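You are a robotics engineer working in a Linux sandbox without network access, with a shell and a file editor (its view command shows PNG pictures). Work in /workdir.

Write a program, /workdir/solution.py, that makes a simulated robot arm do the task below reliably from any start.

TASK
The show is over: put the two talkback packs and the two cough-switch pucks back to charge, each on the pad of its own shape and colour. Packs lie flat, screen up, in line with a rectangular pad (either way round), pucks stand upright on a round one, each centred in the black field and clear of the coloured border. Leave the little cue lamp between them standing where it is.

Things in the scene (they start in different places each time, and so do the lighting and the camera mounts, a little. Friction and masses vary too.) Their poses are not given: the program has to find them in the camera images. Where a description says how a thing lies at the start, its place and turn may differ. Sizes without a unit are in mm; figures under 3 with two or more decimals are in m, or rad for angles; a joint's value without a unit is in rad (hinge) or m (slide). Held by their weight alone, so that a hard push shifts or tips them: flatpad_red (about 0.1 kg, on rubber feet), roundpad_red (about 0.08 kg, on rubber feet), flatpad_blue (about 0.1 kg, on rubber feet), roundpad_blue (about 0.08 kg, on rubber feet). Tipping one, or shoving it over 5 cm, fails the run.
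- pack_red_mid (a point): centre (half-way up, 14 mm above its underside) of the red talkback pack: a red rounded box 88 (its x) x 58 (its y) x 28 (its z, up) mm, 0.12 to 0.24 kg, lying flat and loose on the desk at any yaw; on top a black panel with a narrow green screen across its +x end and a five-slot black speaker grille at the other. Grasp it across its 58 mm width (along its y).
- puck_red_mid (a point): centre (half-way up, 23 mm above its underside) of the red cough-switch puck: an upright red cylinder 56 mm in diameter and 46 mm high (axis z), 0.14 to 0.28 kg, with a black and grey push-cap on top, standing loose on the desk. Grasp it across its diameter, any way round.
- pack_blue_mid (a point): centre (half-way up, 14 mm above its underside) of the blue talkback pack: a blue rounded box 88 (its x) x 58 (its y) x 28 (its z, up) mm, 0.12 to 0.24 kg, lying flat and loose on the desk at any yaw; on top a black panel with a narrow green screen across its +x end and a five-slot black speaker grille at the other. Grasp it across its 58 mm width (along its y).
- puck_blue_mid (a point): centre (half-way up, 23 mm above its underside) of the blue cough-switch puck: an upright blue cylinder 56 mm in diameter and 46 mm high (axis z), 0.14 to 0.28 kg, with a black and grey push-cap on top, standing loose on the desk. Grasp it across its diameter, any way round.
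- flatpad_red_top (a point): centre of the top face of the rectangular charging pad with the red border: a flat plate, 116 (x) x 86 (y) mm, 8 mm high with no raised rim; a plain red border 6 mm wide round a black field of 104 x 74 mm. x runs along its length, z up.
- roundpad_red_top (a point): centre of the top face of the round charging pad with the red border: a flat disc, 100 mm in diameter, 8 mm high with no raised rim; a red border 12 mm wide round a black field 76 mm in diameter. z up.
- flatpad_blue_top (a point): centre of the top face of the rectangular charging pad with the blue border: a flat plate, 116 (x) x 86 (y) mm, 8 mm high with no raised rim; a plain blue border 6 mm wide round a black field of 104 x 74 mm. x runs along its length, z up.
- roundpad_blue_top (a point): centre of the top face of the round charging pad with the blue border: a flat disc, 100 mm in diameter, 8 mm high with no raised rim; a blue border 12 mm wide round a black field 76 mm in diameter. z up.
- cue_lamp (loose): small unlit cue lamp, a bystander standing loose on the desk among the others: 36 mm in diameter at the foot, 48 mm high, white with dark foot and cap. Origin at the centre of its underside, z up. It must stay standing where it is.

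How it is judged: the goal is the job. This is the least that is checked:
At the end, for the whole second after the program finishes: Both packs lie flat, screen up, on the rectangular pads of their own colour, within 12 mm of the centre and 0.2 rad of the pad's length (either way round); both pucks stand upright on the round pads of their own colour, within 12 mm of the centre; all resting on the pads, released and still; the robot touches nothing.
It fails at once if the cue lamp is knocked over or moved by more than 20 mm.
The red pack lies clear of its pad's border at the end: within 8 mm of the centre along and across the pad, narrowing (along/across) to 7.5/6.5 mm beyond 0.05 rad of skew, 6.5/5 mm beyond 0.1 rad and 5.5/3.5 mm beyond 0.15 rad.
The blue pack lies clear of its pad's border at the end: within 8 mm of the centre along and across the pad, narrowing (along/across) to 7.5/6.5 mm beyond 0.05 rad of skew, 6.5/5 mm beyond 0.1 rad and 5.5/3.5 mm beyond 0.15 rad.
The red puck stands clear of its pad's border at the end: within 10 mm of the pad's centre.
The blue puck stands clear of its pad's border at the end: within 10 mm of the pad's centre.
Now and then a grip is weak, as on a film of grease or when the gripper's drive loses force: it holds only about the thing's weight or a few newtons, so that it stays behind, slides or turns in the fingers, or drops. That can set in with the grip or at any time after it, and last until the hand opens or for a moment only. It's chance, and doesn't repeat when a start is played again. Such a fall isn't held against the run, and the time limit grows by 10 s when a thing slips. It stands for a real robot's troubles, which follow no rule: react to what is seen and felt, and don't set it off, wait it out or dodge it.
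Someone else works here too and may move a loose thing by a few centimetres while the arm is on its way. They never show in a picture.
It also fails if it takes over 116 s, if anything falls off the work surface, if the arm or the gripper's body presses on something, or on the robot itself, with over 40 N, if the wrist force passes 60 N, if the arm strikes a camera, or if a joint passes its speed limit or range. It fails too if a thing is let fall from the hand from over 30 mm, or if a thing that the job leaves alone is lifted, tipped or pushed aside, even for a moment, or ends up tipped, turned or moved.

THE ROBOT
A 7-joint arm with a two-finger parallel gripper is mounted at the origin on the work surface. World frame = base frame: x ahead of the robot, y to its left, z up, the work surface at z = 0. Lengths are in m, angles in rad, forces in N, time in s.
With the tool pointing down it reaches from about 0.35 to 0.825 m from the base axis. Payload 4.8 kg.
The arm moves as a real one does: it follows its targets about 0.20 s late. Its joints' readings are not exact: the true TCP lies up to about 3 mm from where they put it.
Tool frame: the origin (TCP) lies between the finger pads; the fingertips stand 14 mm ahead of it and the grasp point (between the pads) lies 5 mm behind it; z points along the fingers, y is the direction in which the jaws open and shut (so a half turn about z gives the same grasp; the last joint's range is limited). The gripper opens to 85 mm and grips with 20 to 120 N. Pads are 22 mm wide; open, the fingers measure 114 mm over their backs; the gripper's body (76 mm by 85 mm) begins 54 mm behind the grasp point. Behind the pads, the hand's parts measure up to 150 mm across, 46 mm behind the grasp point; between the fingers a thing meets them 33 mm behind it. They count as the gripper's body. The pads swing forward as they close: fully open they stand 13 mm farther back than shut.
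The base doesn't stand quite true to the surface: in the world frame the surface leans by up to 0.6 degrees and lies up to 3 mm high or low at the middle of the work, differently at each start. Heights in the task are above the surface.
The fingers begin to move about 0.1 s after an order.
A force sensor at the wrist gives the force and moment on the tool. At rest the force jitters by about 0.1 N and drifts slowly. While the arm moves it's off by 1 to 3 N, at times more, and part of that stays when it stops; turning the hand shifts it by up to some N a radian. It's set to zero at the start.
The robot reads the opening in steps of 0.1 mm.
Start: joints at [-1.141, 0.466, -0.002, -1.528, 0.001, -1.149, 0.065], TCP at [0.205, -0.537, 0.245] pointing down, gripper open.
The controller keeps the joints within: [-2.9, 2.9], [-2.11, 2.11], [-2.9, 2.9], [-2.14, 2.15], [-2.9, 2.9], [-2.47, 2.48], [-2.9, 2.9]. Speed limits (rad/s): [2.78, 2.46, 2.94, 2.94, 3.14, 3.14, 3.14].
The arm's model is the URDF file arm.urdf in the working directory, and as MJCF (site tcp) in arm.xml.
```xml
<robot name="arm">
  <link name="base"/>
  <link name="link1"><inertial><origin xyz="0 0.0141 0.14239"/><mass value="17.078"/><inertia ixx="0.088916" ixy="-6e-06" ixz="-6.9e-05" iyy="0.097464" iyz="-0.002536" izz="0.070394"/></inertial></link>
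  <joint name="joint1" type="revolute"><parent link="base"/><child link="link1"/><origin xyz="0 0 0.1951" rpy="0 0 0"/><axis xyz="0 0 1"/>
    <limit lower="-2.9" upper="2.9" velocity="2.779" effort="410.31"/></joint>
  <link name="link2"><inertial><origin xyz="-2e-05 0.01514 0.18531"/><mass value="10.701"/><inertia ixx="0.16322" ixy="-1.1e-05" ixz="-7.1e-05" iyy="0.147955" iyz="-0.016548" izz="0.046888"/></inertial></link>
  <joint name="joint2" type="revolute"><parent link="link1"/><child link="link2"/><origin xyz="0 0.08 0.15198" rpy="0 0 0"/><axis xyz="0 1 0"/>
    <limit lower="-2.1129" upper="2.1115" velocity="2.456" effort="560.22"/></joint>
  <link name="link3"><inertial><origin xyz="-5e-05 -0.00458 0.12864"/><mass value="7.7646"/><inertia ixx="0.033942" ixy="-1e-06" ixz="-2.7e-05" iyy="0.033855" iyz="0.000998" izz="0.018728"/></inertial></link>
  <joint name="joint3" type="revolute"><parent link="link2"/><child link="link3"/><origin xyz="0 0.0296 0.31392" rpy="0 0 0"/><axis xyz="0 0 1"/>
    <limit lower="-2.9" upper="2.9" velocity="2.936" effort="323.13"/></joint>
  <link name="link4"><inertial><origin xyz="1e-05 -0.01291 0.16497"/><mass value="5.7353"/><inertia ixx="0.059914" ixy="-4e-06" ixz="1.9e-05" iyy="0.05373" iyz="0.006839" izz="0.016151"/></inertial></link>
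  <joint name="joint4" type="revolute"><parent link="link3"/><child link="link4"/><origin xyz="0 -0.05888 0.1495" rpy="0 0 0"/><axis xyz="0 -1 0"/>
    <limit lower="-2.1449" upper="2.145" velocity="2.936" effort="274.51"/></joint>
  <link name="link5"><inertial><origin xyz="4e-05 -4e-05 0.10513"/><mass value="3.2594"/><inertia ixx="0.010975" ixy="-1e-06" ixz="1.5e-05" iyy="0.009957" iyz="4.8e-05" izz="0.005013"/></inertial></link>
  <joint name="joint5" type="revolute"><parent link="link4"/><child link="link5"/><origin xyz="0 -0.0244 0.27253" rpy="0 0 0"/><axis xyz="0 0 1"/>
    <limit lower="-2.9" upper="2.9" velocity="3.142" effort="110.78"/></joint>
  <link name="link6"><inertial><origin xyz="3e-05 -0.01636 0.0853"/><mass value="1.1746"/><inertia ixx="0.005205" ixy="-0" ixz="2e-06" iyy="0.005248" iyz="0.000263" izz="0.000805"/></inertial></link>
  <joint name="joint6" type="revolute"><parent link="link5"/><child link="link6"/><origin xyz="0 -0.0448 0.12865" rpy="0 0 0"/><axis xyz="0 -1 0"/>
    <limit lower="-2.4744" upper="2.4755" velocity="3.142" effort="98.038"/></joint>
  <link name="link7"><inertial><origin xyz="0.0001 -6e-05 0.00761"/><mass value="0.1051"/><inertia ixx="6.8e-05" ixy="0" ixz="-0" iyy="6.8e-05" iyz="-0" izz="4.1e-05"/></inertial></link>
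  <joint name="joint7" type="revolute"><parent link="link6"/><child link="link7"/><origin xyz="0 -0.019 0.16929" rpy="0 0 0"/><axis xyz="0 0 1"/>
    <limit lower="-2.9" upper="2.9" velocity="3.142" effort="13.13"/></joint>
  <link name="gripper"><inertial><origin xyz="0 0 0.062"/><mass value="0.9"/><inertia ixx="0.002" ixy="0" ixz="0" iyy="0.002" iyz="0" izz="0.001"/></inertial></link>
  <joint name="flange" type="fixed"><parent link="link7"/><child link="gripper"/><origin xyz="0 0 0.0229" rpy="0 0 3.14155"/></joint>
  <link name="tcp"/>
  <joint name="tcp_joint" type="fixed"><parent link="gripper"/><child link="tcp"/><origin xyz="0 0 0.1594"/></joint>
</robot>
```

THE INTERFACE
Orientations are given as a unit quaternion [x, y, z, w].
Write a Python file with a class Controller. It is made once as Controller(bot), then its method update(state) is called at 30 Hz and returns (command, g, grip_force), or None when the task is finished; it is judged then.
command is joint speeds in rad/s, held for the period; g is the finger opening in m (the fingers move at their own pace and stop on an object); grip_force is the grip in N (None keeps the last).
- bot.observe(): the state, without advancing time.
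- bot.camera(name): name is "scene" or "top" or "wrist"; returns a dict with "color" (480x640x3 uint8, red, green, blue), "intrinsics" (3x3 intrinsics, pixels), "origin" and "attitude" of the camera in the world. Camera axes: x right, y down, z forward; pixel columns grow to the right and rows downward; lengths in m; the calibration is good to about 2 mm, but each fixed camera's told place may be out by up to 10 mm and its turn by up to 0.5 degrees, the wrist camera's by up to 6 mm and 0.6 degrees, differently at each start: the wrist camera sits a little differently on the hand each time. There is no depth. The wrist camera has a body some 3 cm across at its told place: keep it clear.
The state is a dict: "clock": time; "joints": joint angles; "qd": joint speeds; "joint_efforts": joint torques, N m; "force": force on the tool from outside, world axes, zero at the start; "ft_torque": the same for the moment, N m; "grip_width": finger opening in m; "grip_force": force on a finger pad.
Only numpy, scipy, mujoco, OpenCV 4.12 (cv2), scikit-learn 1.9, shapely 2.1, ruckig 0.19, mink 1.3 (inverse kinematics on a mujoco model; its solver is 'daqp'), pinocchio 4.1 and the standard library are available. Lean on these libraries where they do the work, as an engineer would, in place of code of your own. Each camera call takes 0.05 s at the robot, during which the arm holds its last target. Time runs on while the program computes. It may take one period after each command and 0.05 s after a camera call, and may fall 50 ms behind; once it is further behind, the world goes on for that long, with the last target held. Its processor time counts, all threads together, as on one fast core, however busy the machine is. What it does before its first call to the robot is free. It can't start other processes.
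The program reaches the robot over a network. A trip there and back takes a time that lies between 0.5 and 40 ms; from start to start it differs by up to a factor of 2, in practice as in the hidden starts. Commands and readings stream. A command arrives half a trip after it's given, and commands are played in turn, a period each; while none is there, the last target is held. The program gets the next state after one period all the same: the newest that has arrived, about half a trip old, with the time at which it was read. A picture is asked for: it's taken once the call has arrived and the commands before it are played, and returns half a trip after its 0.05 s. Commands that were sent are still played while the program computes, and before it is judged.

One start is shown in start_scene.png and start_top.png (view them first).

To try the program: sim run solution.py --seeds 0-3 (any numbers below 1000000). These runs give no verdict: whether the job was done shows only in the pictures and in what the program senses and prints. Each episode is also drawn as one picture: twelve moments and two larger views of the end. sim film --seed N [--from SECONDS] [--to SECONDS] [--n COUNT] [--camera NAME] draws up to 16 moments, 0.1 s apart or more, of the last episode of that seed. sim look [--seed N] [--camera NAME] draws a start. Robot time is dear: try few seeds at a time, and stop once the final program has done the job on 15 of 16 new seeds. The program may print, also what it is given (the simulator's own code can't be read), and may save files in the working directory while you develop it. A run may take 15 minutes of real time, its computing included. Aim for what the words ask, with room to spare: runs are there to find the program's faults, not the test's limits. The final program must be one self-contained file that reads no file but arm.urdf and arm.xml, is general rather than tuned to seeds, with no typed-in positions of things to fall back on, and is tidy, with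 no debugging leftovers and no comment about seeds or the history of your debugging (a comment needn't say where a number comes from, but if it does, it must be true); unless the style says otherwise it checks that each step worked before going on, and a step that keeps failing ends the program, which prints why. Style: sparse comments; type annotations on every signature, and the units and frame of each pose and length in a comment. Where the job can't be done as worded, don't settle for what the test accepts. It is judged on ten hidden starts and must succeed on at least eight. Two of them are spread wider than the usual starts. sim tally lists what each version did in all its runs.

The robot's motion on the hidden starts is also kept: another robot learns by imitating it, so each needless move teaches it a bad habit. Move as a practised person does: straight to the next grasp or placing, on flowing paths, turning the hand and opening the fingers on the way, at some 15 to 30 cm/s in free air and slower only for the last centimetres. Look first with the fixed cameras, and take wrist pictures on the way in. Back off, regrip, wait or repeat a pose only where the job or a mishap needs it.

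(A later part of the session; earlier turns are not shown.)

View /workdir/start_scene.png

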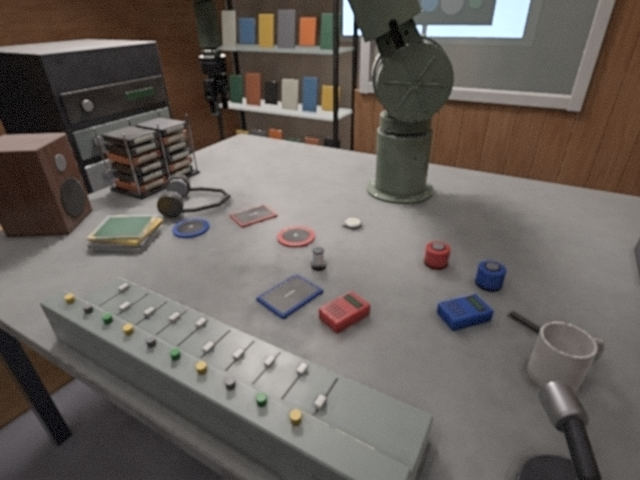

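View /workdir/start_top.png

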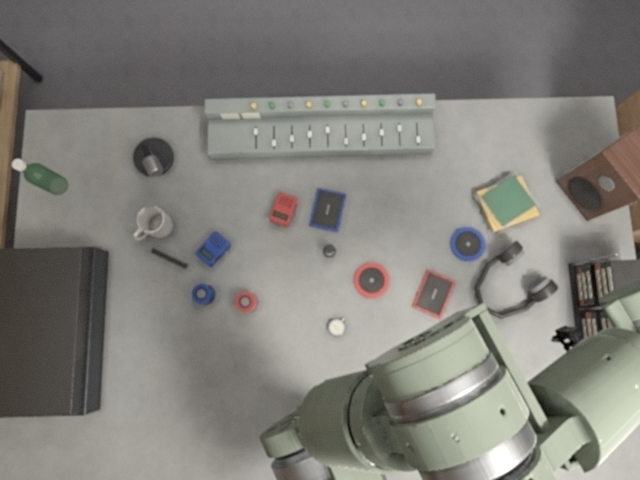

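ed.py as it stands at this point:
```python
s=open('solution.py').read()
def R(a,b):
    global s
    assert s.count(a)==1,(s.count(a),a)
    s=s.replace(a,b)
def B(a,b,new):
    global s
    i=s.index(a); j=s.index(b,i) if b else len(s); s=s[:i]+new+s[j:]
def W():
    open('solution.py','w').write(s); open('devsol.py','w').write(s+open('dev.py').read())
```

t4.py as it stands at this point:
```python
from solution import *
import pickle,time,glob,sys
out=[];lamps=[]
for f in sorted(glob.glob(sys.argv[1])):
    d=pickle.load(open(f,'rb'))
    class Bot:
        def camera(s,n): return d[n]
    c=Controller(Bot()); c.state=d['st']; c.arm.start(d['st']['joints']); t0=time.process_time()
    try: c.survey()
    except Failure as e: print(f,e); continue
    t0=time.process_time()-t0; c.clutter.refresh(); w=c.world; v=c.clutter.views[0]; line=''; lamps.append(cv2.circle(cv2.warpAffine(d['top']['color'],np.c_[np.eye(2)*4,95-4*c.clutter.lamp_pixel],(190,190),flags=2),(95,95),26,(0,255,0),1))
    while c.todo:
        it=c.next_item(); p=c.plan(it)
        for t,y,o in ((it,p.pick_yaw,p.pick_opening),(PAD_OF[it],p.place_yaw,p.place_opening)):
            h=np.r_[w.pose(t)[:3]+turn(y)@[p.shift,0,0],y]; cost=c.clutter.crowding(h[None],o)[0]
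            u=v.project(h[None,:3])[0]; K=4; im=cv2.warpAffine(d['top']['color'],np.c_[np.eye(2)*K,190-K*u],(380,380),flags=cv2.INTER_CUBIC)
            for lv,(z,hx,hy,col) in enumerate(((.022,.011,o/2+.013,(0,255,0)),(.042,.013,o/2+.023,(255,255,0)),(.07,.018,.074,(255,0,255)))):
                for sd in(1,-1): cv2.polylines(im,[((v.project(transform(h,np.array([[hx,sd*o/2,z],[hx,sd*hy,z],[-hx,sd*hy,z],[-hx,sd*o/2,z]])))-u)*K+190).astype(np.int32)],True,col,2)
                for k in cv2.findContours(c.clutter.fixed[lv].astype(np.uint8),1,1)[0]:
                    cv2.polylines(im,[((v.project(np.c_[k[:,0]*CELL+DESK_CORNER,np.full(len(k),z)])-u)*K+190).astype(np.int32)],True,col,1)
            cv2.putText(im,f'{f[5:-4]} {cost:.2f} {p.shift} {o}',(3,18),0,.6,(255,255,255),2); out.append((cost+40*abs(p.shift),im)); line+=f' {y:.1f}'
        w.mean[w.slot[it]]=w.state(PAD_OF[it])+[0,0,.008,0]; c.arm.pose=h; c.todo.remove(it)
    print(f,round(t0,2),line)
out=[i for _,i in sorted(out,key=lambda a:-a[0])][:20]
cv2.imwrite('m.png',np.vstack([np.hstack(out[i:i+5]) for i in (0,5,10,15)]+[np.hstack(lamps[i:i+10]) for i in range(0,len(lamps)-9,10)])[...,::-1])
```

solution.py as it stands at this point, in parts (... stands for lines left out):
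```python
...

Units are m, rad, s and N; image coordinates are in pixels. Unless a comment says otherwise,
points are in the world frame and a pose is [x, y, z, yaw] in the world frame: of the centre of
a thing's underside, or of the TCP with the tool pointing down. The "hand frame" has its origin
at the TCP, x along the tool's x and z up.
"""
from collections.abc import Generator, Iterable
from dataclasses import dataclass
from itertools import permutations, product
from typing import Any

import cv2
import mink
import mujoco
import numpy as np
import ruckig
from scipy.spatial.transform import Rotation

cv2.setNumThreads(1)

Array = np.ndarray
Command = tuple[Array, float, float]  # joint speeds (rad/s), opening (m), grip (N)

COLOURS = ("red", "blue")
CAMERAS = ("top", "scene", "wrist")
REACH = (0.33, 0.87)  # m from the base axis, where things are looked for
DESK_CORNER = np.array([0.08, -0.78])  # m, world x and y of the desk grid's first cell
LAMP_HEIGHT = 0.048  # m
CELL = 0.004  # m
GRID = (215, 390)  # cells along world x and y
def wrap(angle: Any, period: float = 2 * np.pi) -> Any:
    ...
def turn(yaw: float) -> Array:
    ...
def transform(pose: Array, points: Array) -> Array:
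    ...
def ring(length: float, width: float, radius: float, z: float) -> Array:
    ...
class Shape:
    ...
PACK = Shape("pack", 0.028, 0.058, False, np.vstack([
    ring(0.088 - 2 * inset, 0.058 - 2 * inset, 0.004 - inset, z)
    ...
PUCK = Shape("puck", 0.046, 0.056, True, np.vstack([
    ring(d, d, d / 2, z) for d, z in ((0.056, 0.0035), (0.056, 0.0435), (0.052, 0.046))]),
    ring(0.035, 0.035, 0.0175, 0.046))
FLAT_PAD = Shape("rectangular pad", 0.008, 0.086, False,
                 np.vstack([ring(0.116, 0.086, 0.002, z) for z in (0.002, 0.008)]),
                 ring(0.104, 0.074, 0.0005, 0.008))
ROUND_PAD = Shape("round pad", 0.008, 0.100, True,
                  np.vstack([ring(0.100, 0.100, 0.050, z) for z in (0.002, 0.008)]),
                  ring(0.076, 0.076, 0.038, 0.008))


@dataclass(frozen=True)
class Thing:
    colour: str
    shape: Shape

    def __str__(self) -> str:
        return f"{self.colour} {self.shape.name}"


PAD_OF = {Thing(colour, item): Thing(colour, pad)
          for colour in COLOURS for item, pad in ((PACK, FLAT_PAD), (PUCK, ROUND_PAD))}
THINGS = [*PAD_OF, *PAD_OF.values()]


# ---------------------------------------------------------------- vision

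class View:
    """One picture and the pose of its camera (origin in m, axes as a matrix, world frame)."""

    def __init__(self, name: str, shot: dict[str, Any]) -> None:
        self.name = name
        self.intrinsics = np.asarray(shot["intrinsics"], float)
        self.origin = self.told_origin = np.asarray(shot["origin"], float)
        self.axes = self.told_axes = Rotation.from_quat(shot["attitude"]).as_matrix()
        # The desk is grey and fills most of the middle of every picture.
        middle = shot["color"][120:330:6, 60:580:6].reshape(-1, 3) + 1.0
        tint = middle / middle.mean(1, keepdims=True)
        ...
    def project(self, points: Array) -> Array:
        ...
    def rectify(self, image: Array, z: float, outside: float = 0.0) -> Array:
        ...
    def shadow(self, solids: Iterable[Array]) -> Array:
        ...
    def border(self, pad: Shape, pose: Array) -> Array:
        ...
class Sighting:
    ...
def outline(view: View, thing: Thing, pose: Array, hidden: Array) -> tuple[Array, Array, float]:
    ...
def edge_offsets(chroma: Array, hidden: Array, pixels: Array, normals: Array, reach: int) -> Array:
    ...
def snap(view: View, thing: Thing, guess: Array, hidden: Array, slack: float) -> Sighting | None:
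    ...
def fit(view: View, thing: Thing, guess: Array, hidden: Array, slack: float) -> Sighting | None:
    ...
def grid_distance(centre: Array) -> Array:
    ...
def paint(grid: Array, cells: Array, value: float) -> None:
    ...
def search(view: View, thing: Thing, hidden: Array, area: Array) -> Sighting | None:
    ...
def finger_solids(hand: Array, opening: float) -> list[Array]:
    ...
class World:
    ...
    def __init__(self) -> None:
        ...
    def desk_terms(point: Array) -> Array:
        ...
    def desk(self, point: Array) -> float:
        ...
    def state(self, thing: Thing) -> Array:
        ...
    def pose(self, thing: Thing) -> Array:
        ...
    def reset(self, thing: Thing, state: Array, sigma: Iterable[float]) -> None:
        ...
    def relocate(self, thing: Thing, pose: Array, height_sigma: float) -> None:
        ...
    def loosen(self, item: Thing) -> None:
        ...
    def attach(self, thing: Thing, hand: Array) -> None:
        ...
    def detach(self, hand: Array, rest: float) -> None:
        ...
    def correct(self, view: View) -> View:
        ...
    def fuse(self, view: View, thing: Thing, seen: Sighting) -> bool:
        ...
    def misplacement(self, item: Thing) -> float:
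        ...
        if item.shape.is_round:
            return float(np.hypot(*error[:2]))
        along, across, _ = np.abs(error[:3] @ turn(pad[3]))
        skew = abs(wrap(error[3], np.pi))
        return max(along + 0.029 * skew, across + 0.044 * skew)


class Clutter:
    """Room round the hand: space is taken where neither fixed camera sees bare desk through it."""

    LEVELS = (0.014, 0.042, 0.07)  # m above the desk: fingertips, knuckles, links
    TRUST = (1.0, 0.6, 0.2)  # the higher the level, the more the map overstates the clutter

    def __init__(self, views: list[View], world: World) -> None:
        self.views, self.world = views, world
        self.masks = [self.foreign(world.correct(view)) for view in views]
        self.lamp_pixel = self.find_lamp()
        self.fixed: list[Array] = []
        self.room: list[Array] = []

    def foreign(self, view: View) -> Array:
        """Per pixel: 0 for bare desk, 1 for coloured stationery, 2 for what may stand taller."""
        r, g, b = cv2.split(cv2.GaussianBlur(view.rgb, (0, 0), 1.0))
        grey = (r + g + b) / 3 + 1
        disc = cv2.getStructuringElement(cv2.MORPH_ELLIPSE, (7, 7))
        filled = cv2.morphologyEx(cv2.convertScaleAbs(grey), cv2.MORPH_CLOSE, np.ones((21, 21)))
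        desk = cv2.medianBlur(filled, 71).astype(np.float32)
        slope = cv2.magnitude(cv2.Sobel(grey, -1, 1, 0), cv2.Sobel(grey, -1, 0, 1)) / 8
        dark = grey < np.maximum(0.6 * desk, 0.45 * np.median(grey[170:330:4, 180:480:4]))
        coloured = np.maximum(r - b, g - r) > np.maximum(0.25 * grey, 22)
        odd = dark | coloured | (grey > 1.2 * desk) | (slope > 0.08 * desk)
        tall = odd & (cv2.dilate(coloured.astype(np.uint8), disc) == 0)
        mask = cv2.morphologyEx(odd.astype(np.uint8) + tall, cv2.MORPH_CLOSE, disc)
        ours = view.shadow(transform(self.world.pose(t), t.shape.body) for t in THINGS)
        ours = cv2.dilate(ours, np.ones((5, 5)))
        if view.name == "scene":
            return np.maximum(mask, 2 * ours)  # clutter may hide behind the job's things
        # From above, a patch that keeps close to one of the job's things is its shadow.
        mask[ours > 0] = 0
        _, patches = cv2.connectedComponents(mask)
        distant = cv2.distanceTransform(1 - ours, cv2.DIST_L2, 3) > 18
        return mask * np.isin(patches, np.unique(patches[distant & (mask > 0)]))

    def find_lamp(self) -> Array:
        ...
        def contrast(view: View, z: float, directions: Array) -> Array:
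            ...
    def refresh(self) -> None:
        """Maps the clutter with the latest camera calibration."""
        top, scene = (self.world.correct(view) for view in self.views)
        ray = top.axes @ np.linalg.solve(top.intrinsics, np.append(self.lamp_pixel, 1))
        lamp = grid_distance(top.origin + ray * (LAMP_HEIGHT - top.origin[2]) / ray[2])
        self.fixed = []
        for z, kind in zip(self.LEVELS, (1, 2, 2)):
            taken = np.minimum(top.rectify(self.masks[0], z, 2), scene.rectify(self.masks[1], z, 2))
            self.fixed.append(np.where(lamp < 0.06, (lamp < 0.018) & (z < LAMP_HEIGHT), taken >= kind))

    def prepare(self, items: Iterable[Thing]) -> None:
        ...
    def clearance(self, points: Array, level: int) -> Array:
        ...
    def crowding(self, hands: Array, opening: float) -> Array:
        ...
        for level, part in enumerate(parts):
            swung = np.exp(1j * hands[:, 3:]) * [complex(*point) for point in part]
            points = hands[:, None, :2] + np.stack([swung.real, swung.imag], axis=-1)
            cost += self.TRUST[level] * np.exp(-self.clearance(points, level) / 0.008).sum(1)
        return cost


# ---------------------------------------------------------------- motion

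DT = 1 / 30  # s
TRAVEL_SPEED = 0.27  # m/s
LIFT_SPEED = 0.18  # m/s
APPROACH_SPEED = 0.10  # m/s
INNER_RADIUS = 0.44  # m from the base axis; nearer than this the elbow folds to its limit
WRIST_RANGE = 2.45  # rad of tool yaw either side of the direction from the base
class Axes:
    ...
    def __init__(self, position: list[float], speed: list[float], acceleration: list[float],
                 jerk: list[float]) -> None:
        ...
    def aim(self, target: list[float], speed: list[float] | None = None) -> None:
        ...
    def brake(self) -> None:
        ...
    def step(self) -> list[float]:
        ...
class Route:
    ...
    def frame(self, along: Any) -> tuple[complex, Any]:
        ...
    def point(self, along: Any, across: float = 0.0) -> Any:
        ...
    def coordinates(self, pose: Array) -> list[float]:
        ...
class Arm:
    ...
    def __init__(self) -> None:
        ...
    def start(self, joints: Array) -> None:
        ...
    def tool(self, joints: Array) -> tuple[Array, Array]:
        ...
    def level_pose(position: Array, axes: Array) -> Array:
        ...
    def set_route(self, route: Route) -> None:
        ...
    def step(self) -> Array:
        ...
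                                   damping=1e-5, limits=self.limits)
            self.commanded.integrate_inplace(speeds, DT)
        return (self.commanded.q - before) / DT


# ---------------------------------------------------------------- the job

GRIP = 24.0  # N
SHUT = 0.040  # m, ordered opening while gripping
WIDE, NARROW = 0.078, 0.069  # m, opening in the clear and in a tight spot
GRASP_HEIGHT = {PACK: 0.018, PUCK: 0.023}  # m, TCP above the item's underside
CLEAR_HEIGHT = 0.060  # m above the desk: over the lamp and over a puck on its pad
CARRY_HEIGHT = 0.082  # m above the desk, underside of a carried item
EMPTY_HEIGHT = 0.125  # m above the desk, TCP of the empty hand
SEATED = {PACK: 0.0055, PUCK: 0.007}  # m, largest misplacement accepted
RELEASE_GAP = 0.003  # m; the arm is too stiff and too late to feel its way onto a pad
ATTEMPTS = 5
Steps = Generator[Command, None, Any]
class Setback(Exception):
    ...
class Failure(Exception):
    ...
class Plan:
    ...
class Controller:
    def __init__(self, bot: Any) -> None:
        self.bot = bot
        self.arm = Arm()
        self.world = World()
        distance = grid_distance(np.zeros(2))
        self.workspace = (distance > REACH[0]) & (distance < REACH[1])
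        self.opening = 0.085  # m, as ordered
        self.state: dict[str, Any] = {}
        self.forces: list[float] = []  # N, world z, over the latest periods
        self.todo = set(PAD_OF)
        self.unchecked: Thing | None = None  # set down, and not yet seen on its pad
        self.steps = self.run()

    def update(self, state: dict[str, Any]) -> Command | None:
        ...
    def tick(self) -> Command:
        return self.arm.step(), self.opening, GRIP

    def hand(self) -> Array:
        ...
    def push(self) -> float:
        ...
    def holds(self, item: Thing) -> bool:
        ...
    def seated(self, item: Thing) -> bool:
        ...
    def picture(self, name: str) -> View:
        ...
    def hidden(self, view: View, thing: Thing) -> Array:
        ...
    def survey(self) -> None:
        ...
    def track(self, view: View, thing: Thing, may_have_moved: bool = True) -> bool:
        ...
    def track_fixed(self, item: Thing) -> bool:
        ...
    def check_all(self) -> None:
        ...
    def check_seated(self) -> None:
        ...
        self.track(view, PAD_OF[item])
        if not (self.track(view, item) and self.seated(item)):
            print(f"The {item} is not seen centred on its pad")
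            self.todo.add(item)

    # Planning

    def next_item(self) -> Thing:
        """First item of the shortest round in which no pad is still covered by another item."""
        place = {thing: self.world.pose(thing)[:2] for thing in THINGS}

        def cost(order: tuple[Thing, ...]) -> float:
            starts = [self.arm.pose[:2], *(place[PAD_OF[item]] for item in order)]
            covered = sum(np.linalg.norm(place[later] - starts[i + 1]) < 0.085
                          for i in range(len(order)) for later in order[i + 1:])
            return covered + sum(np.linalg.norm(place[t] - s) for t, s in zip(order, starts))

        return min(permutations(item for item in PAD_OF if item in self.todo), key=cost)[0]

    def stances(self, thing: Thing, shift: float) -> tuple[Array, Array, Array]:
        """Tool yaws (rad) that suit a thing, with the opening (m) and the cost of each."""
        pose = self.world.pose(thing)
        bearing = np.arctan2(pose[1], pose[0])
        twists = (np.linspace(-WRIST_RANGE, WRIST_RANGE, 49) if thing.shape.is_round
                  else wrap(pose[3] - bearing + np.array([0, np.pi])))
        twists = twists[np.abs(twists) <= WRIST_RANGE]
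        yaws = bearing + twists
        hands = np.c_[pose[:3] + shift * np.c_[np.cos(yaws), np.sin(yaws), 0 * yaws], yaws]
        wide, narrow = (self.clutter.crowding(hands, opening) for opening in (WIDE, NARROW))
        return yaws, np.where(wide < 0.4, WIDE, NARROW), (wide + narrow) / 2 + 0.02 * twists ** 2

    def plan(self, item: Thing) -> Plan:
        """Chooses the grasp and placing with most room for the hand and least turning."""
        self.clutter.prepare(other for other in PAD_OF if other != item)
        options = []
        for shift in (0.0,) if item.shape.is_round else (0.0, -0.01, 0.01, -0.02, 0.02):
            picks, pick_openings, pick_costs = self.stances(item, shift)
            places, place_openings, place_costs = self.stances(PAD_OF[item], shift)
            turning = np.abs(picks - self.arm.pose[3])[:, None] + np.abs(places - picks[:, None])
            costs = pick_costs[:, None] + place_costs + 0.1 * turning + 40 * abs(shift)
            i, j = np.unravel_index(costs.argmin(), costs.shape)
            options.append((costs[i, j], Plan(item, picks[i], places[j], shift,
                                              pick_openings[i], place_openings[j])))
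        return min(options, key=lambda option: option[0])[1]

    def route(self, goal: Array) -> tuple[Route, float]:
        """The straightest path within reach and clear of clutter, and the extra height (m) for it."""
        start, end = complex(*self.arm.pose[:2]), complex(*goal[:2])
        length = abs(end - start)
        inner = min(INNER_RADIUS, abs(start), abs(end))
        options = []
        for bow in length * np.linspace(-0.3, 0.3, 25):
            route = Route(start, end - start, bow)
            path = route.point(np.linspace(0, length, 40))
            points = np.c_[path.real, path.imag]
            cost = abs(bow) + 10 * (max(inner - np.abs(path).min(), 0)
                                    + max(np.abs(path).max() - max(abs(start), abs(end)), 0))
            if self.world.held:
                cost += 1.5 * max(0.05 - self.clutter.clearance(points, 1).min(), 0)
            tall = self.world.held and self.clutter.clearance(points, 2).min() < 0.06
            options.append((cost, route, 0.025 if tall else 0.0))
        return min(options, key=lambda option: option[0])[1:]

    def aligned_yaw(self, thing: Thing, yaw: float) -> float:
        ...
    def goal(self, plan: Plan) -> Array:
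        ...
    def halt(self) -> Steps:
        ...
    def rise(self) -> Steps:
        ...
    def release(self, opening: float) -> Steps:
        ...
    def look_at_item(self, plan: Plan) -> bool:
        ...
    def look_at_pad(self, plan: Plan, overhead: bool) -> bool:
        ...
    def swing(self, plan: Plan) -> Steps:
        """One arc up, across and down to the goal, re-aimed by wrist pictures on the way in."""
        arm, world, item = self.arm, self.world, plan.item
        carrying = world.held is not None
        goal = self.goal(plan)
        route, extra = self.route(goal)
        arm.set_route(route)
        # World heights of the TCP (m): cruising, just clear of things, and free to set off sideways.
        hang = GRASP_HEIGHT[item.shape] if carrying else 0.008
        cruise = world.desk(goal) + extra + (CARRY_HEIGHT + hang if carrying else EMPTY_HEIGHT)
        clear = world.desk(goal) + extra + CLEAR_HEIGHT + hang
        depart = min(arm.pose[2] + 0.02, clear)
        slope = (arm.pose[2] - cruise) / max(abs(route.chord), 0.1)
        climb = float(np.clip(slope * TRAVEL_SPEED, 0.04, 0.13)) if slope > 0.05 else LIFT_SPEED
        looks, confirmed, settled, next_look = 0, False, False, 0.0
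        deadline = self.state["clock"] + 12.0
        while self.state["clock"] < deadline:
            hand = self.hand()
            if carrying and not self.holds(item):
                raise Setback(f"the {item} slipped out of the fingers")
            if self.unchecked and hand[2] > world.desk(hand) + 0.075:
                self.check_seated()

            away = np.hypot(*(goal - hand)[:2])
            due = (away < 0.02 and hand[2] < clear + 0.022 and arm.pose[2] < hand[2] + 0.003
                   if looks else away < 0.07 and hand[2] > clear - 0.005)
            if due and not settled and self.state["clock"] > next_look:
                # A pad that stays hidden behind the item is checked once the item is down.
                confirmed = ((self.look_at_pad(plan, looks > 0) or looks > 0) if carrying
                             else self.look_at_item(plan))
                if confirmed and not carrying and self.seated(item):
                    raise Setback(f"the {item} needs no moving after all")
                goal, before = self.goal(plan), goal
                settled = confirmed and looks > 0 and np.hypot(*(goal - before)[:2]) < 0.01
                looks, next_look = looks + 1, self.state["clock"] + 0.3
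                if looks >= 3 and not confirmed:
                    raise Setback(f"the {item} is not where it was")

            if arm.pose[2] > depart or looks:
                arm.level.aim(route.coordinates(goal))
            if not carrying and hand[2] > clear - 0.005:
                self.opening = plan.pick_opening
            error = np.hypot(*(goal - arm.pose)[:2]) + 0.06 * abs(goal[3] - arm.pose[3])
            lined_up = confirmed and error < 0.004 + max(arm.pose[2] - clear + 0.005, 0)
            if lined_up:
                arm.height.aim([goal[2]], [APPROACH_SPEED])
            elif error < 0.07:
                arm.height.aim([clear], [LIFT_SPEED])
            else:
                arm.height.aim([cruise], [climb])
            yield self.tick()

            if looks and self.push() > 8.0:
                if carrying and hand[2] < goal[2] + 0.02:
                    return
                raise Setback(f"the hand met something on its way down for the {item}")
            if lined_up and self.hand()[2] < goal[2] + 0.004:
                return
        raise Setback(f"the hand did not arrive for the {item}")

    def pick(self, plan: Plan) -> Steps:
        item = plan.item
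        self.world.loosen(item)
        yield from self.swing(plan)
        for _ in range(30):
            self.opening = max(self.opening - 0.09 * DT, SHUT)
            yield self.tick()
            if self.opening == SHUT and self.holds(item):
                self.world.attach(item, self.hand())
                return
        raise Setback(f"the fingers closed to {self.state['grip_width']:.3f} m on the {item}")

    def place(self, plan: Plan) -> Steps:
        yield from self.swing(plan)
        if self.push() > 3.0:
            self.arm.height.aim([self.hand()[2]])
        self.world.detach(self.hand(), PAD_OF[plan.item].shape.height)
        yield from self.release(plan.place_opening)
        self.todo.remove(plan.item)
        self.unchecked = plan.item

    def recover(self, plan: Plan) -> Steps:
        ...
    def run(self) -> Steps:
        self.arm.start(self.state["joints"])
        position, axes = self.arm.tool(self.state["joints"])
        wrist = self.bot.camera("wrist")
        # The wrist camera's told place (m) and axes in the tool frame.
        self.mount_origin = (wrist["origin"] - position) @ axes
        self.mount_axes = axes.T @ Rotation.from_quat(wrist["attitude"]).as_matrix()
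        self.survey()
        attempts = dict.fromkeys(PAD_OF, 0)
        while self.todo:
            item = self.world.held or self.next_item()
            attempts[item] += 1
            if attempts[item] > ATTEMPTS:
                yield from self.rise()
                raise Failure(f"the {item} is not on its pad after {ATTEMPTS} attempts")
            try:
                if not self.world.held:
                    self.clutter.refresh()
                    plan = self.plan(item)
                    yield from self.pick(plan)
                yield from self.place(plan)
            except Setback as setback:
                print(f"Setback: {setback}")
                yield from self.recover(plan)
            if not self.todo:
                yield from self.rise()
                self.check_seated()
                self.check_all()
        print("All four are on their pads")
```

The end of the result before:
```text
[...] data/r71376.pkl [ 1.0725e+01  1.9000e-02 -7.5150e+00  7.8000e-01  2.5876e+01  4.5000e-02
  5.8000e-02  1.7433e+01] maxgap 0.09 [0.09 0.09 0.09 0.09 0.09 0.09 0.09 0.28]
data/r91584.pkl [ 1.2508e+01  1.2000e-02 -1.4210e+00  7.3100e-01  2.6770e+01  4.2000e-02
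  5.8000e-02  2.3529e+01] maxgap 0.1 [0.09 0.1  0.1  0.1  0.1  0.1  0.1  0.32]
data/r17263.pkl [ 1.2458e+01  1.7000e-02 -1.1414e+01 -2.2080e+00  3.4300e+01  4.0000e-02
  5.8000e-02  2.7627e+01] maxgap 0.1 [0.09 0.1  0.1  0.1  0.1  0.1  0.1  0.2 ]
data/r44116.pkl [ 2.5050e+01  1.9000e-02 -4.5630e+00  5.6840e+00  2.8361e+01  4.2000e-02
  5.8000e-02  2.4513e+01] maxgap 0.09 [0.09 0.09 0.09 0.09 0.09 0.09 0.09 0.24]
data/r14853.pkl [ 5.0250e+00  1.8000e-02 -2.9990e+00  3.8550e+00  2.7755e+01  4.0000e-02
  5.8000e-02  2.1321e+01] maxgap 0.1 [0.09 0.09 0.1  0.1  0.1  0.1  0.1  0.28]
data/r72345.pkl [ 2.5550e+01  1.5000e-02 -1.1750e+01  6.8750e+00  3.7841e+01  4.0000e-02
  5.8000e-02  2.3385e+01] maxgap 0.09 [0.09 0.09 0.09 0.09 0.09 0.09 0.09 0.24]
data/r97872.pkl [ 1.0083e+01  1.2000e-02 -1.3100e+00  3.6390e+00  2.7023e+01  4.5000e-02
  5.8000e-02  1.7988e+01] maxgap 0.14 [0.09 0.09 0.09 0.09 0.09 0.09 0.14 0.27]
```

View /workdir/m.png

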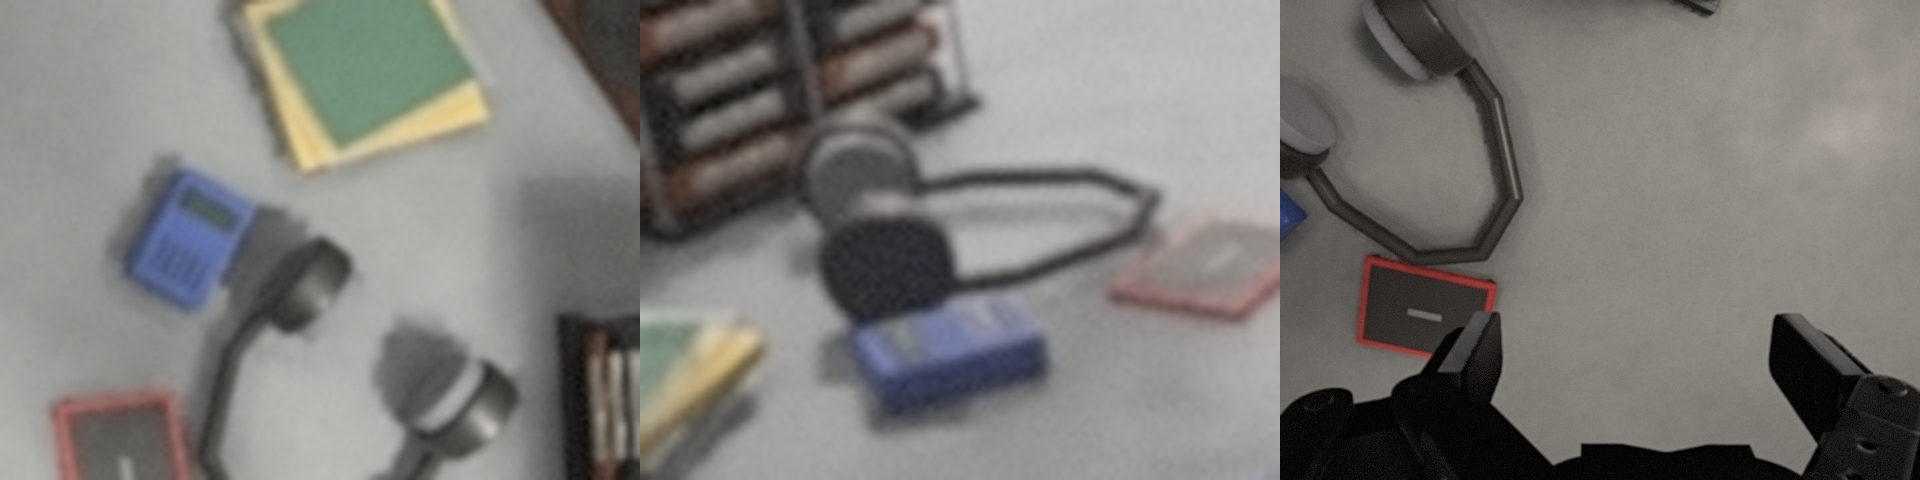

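```bash
cd /workdir; python - <<'E'
from ed import *
B("class Clutter:","    def __init__(self, views",'''@dataclass(frozen=True)
class Layer:
    """A level slice through the clutter and through the hand at a grasp. Lengths in m."""
    z: float  # above the desk
    grade: int  # lowest grade of pixel that counts as clutter
    trust: float
    half_width: float  # of a finger, along the hand's x
    thickness: float  # of a finger, outwards from its pad


TIPS = Layer(0.014, 1, 0.5, 0.011, 0.013)
KNUCKLES = Layer(0.042, 2, 0.3, 0.013, 0.023)
LINKS = Layer(0.062, 2, 0.2, 0.018, 0.033)
LAYERS = (TIPS, KNUCKLES, LINKS, replace(KNUCKLES, grade=3, trust=1.0),
          replace(LINKS, grade=3, trust=0.7))


class Clutter:
    """Room round the hand: space is taken where neither fixed camera sees bare desk through it."""

''')
R("import dataclass","import dataclass, replace")
R("        self.fixed: list[Array] = []\n        self.room: list[Array] = []","        self.taken: dict[Layer, Array] = {}\n        self.room: dict[Layer, Array] = {}")
R("Per pixel: 0 for bare desk, 1 for coloured stationery, 2 for what may stand taller.","Grades pixels: 0 bare desk, 1 coloured stationery, 2 an object or a shadow, 3 black gear.")
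R("        mask = cv2.morphologyEx(odd.astype(np.uint8) + tall,","        black = tall & (grey < 0.5 * desk)\n        mask = cv2.morphologyEx(odd.astype(np.uint8) + tall + black,")
R("return np.maximum(mask, 2 * ours)  # clutter may hide behind the job's things","# This view only rules space out, and clutter may hide behind the job's things.\n            return np.where((mask > 1) | (ours > 0), 3, mask).astype(np.uint8)")
B("        self.fixed = []\n","# ---------------------------------------------------------------- motion",'''        for layer in LAYERS:
            taken = np.all([view.rectify((mask >= layer.grade).astype(np.uint8), layer.z, 1)
                            for view, mask in zip((top, scene), self.masks)], axis=0)
            self.taken[layer] = np.where(lamp < 0.06, (lamp < 0.018) & (layer.z < LAMP_HEIGHT), taken)

    def prepare(self, items: list[Thing]) -> None:
        """Works out the room left by the clutter together with the given items."""
        for layer in LAYERS:
            free = (~self.taken[layer]).astype(np.uint8)
            for item in items:
                if layer.z < item.shape.height + self.world.state(item)[2]:
                    body = transform(self.world.pose(item), item.shape.body)
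                    paint(free, (body[:, :2] - DESK_CORNER) / CELL, 0)
            self.room[layer] = CELL * (cv2.distanceTransform(free, cv2.DIST_L2, 3)
                                       - cv2.distanceTransform(1 - free, cv2.DIST_L2, 3))

    def clearance(self, points: Array, layer: Layer) -> Array:
        """Distance (m) from world points x + iy to a layer's obstacles; negative inside them."""
        cells = (points - complex(*DESK_CORNER)) / CELL
        return map_coordinates(self.room[layer], [cells.imag, cells.real], order=1, mode="nearest")

    def crowding(self, hands: Array, opening: float) -> Array:
        """Cost of hand poses at the desk, for an opening (m): about 0 in the clear, 1 at a touch."""
        cost = np.zeros(len(hands))
        for layer in LAYERS:
            back = opening / 2 + layer.thickness
            corners = [complex(x * layer.half_width, y * back) for x in (-1, 0, 1) for y in (-1, 1)]
            points = hands[:, :1] + 1j * hands[:, 1:2] + np.exp(1j * hands[:, 3:]) * corners
            nearness = np.logaddexp(0, (0.003 - self.clearance(points, layer)) / 0.005)
            cost += 0.5 * layer.trust * nearness.sum(1)
        return cost


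''')
R("from scipy.spatial","from scipy.ndimage import map_coordinates\nfrom scipy.spatial")
R("prepare(other for other in PAD_OF if other != item)","prepare([other for other in PAD_OF if other != item])")
R("            points = np.c_[path.real, path.imag]\n","")
R("clearance(points, 1)","clearance(path, KNUCKLES)"); R("clearance(points, 2)","clearance(path, LINKS)")
R("(0.0, -0.01, 0.01, -0.02, 0.02)","np.linspace(-0.027, 0.027, 7)")
R("        return yaws, np.where(wide < 0.4, WIDE, NARROW), (wide + narrow) / 2 + 0.02 * twists ** 2",
"""        openings = np.where(wide < 0.5, WIDE, NARROW)
        if thing in PAD_OF and not self.calibrated:
            openings[wide < 0.1] = FULLY_OPEN
        return yaws, openings, (wide + narrow) / 2 + 0.02 * twists ** 2""")
R("WIDE, NARROW = 0.078, 0.069","FULLY_OPEN = 0.085  # m\nWIDE, NARROW = 0.078, 0.068")
R("self.opening = 0.085  # m, as ordered","self.opening, self.grip = FULLY_OPEN, CLOSING_GRIP  # as ordered: m, N\n        self.calibrated = False  # seeing a held item fixes the wrist camera's place across the jaws")
R("GRIP = 24.0  # N","CLOSING_GRIP, CARRYING_GRIP = 20.0, 30.0  # N; closing hard would press the item into the desk")
R("self.opening, GRIP","self.opening, self.grip")
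R("        for _ in range(30):\n","        self.grip = CLOSING_GRIP\n        for _ in range(30):\n")
R("            if not carrying and hand[2] > clear - 0.005:","            if carrying and arm.pose[2] > depart:\n                self.grip = CARRYING_GRIP\n            if not carrying and hand[2] > clear - 0.005:")
R("        self.todo.remove(plan.item)\n","        self.todo.remove(plan.item)\n        self.calibrated = True\n")
R("arm.height.aim([goal[2]], [APPROACH_SPEED])","arm.height.aim([goal[2]], [approach])")
R("        looks, confirmed, settled","        approach = APPROACH_SPEED * (0.65 if plan.pick_opening == NARROW and not carrying else 1.0)\n        looks, confirmed, settled")
B("    def next_item","    def stances",'''    def next_plan(self) -> Plan:
        """Starts the shortest round in which no pad is still covered by another item."""
        place = {thing: self.world.pose(thing)[:2] for thing in THINGS}

        def cost(order: tuple[Thing, ...]) -> float:
            starts = [self.arm.pose[:2], *(place[PAD_OF[item]] for item in order)]
            covered = sum(np.linalg.norm(place[later] - starts[i + 1]) < 0.085
                          for i in range(len(order)) for later in order[i + 1:])
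            return covered + sum(np.linalg.norm(place[t] - s) for t, s in zip(order, starts))

        self.clutter.refresh()
        orders = sorted(permutations(item for item in PAD_OF if item in self.todo), key=cost)
        for item in dict.fromkeys(order[0] for order in orders):
            plan = self.plan(item)
            if self.calibrated or plan.pick_opening > NARROW:
                return plan
        return self.plan(orders[0][0])

''')
B("        while self.todo:","            except Setback",'''        while self.todo:
            if not self.world.held:
                plan = self.next_plan()
            attempts[plan.item] += 1
            if attempts[plan.item] > ATTEMPTS:
                yield from self.rise()
                raise Failure(f"the {plan.item} is not on its pad after {ATTEMPTS} attempts")
            try:
                if not self.world.held:
                    yield from self.pick(plan)
                yield from self.place(plan)
''')
W()
t=open('t4.py').read()
t=t.replace("it=c.next_item(); p=c.plan(it)","p=c.next_plan(); it=p.item; c.calibrated=True").replace("c.clutter.fixed[lv]","c.clutter.taken[LAYERS[(0,3,4)[lv]]]").replace("(.022,","(.014,").replace("(.07,.018,.074,","(.062,.018,o/2+.033,")
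open('t4.py','w').write(t)
E
OMP_NUM_THREADS=1 python t4.py 'data/s[0-9]*.pkl' >/dev/null; python -c "
import cv2,numpy as np;i=cv2.imread('m.png');cv2.imwrite('m.png',i[:1140])"; sim run devsol.py --seeds 8,1 | grep -v released
```

View /workdir/m.png

```text
seed 8: stopped at 26.18 s: the arm or the gripper's body pressed on something with over 40 N (gripper body on headphones_c7) (26.18 s, 0.16 s of it while the program computed)
  peaks (forces smoothed over 0.04 s; joint_speed as a share of its limit): {'wrist_N': 45.23, 'joint_speed': 0.37}; upsets: ['pack_red was moved 16 mm at 3.0 s']
  printed:
    8.29 let go blue puck err [0.3 0.5 3.9] push -0.4 inhand [  0.6   0.1 -22.3   0. ]
    9.19    seated blue puck 0.5
    15.04 let go red puck err [1.1 0.2 3.3] push -0.2 inhand [ -1.6   0.  -22.    0. ]
    15.94    seated red puck 1.0
    22.71 let go red pack err [ 0.9 -0.9  3.8] push -0.1 inhand [   0.     0.1  -16.7 6283.3]
    23.64    seated red pack 1.3
    Setback: the hand met something on its way down for the blue pack
    data/r60855.pkl
seed 1: stopped at 22.03 s: the force at the wrist passed 60 N (22.03 s, 0.06 s of it while the program computed)
  peaks (forces smoothed over 0.04 s; joint_speed as a share of its limit): {'wrist_N': 61.75, 'joint_speed': 0.41}
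  printed:
    7.57 let go blue puck err [-0.1  0.4  3.4] push -0.7 inhand [ -1.   0. -23.   0.]
    8.47    seated blue puck 1.4
    14.00 let go red pack err [ 0.3 -0.2  3.4] push -0.4 inhand [  27.2    0.   -17.2 3144.7]
    14.93    seated red pack 0.7
    20.63 unseen blue rectangular pad held # 15
    21.93 let go blue pack err [-1.4  0.8  3.5] push -1.5 inhand [ -0.    0.2 -20.5   3.7]
    data/r85462.pkl
seed 1 drawn, picture: /workdir/pics/film_51_1.png
seed 8 drawn, picture: /workdir/pics/film_51_8.png
2 run
```

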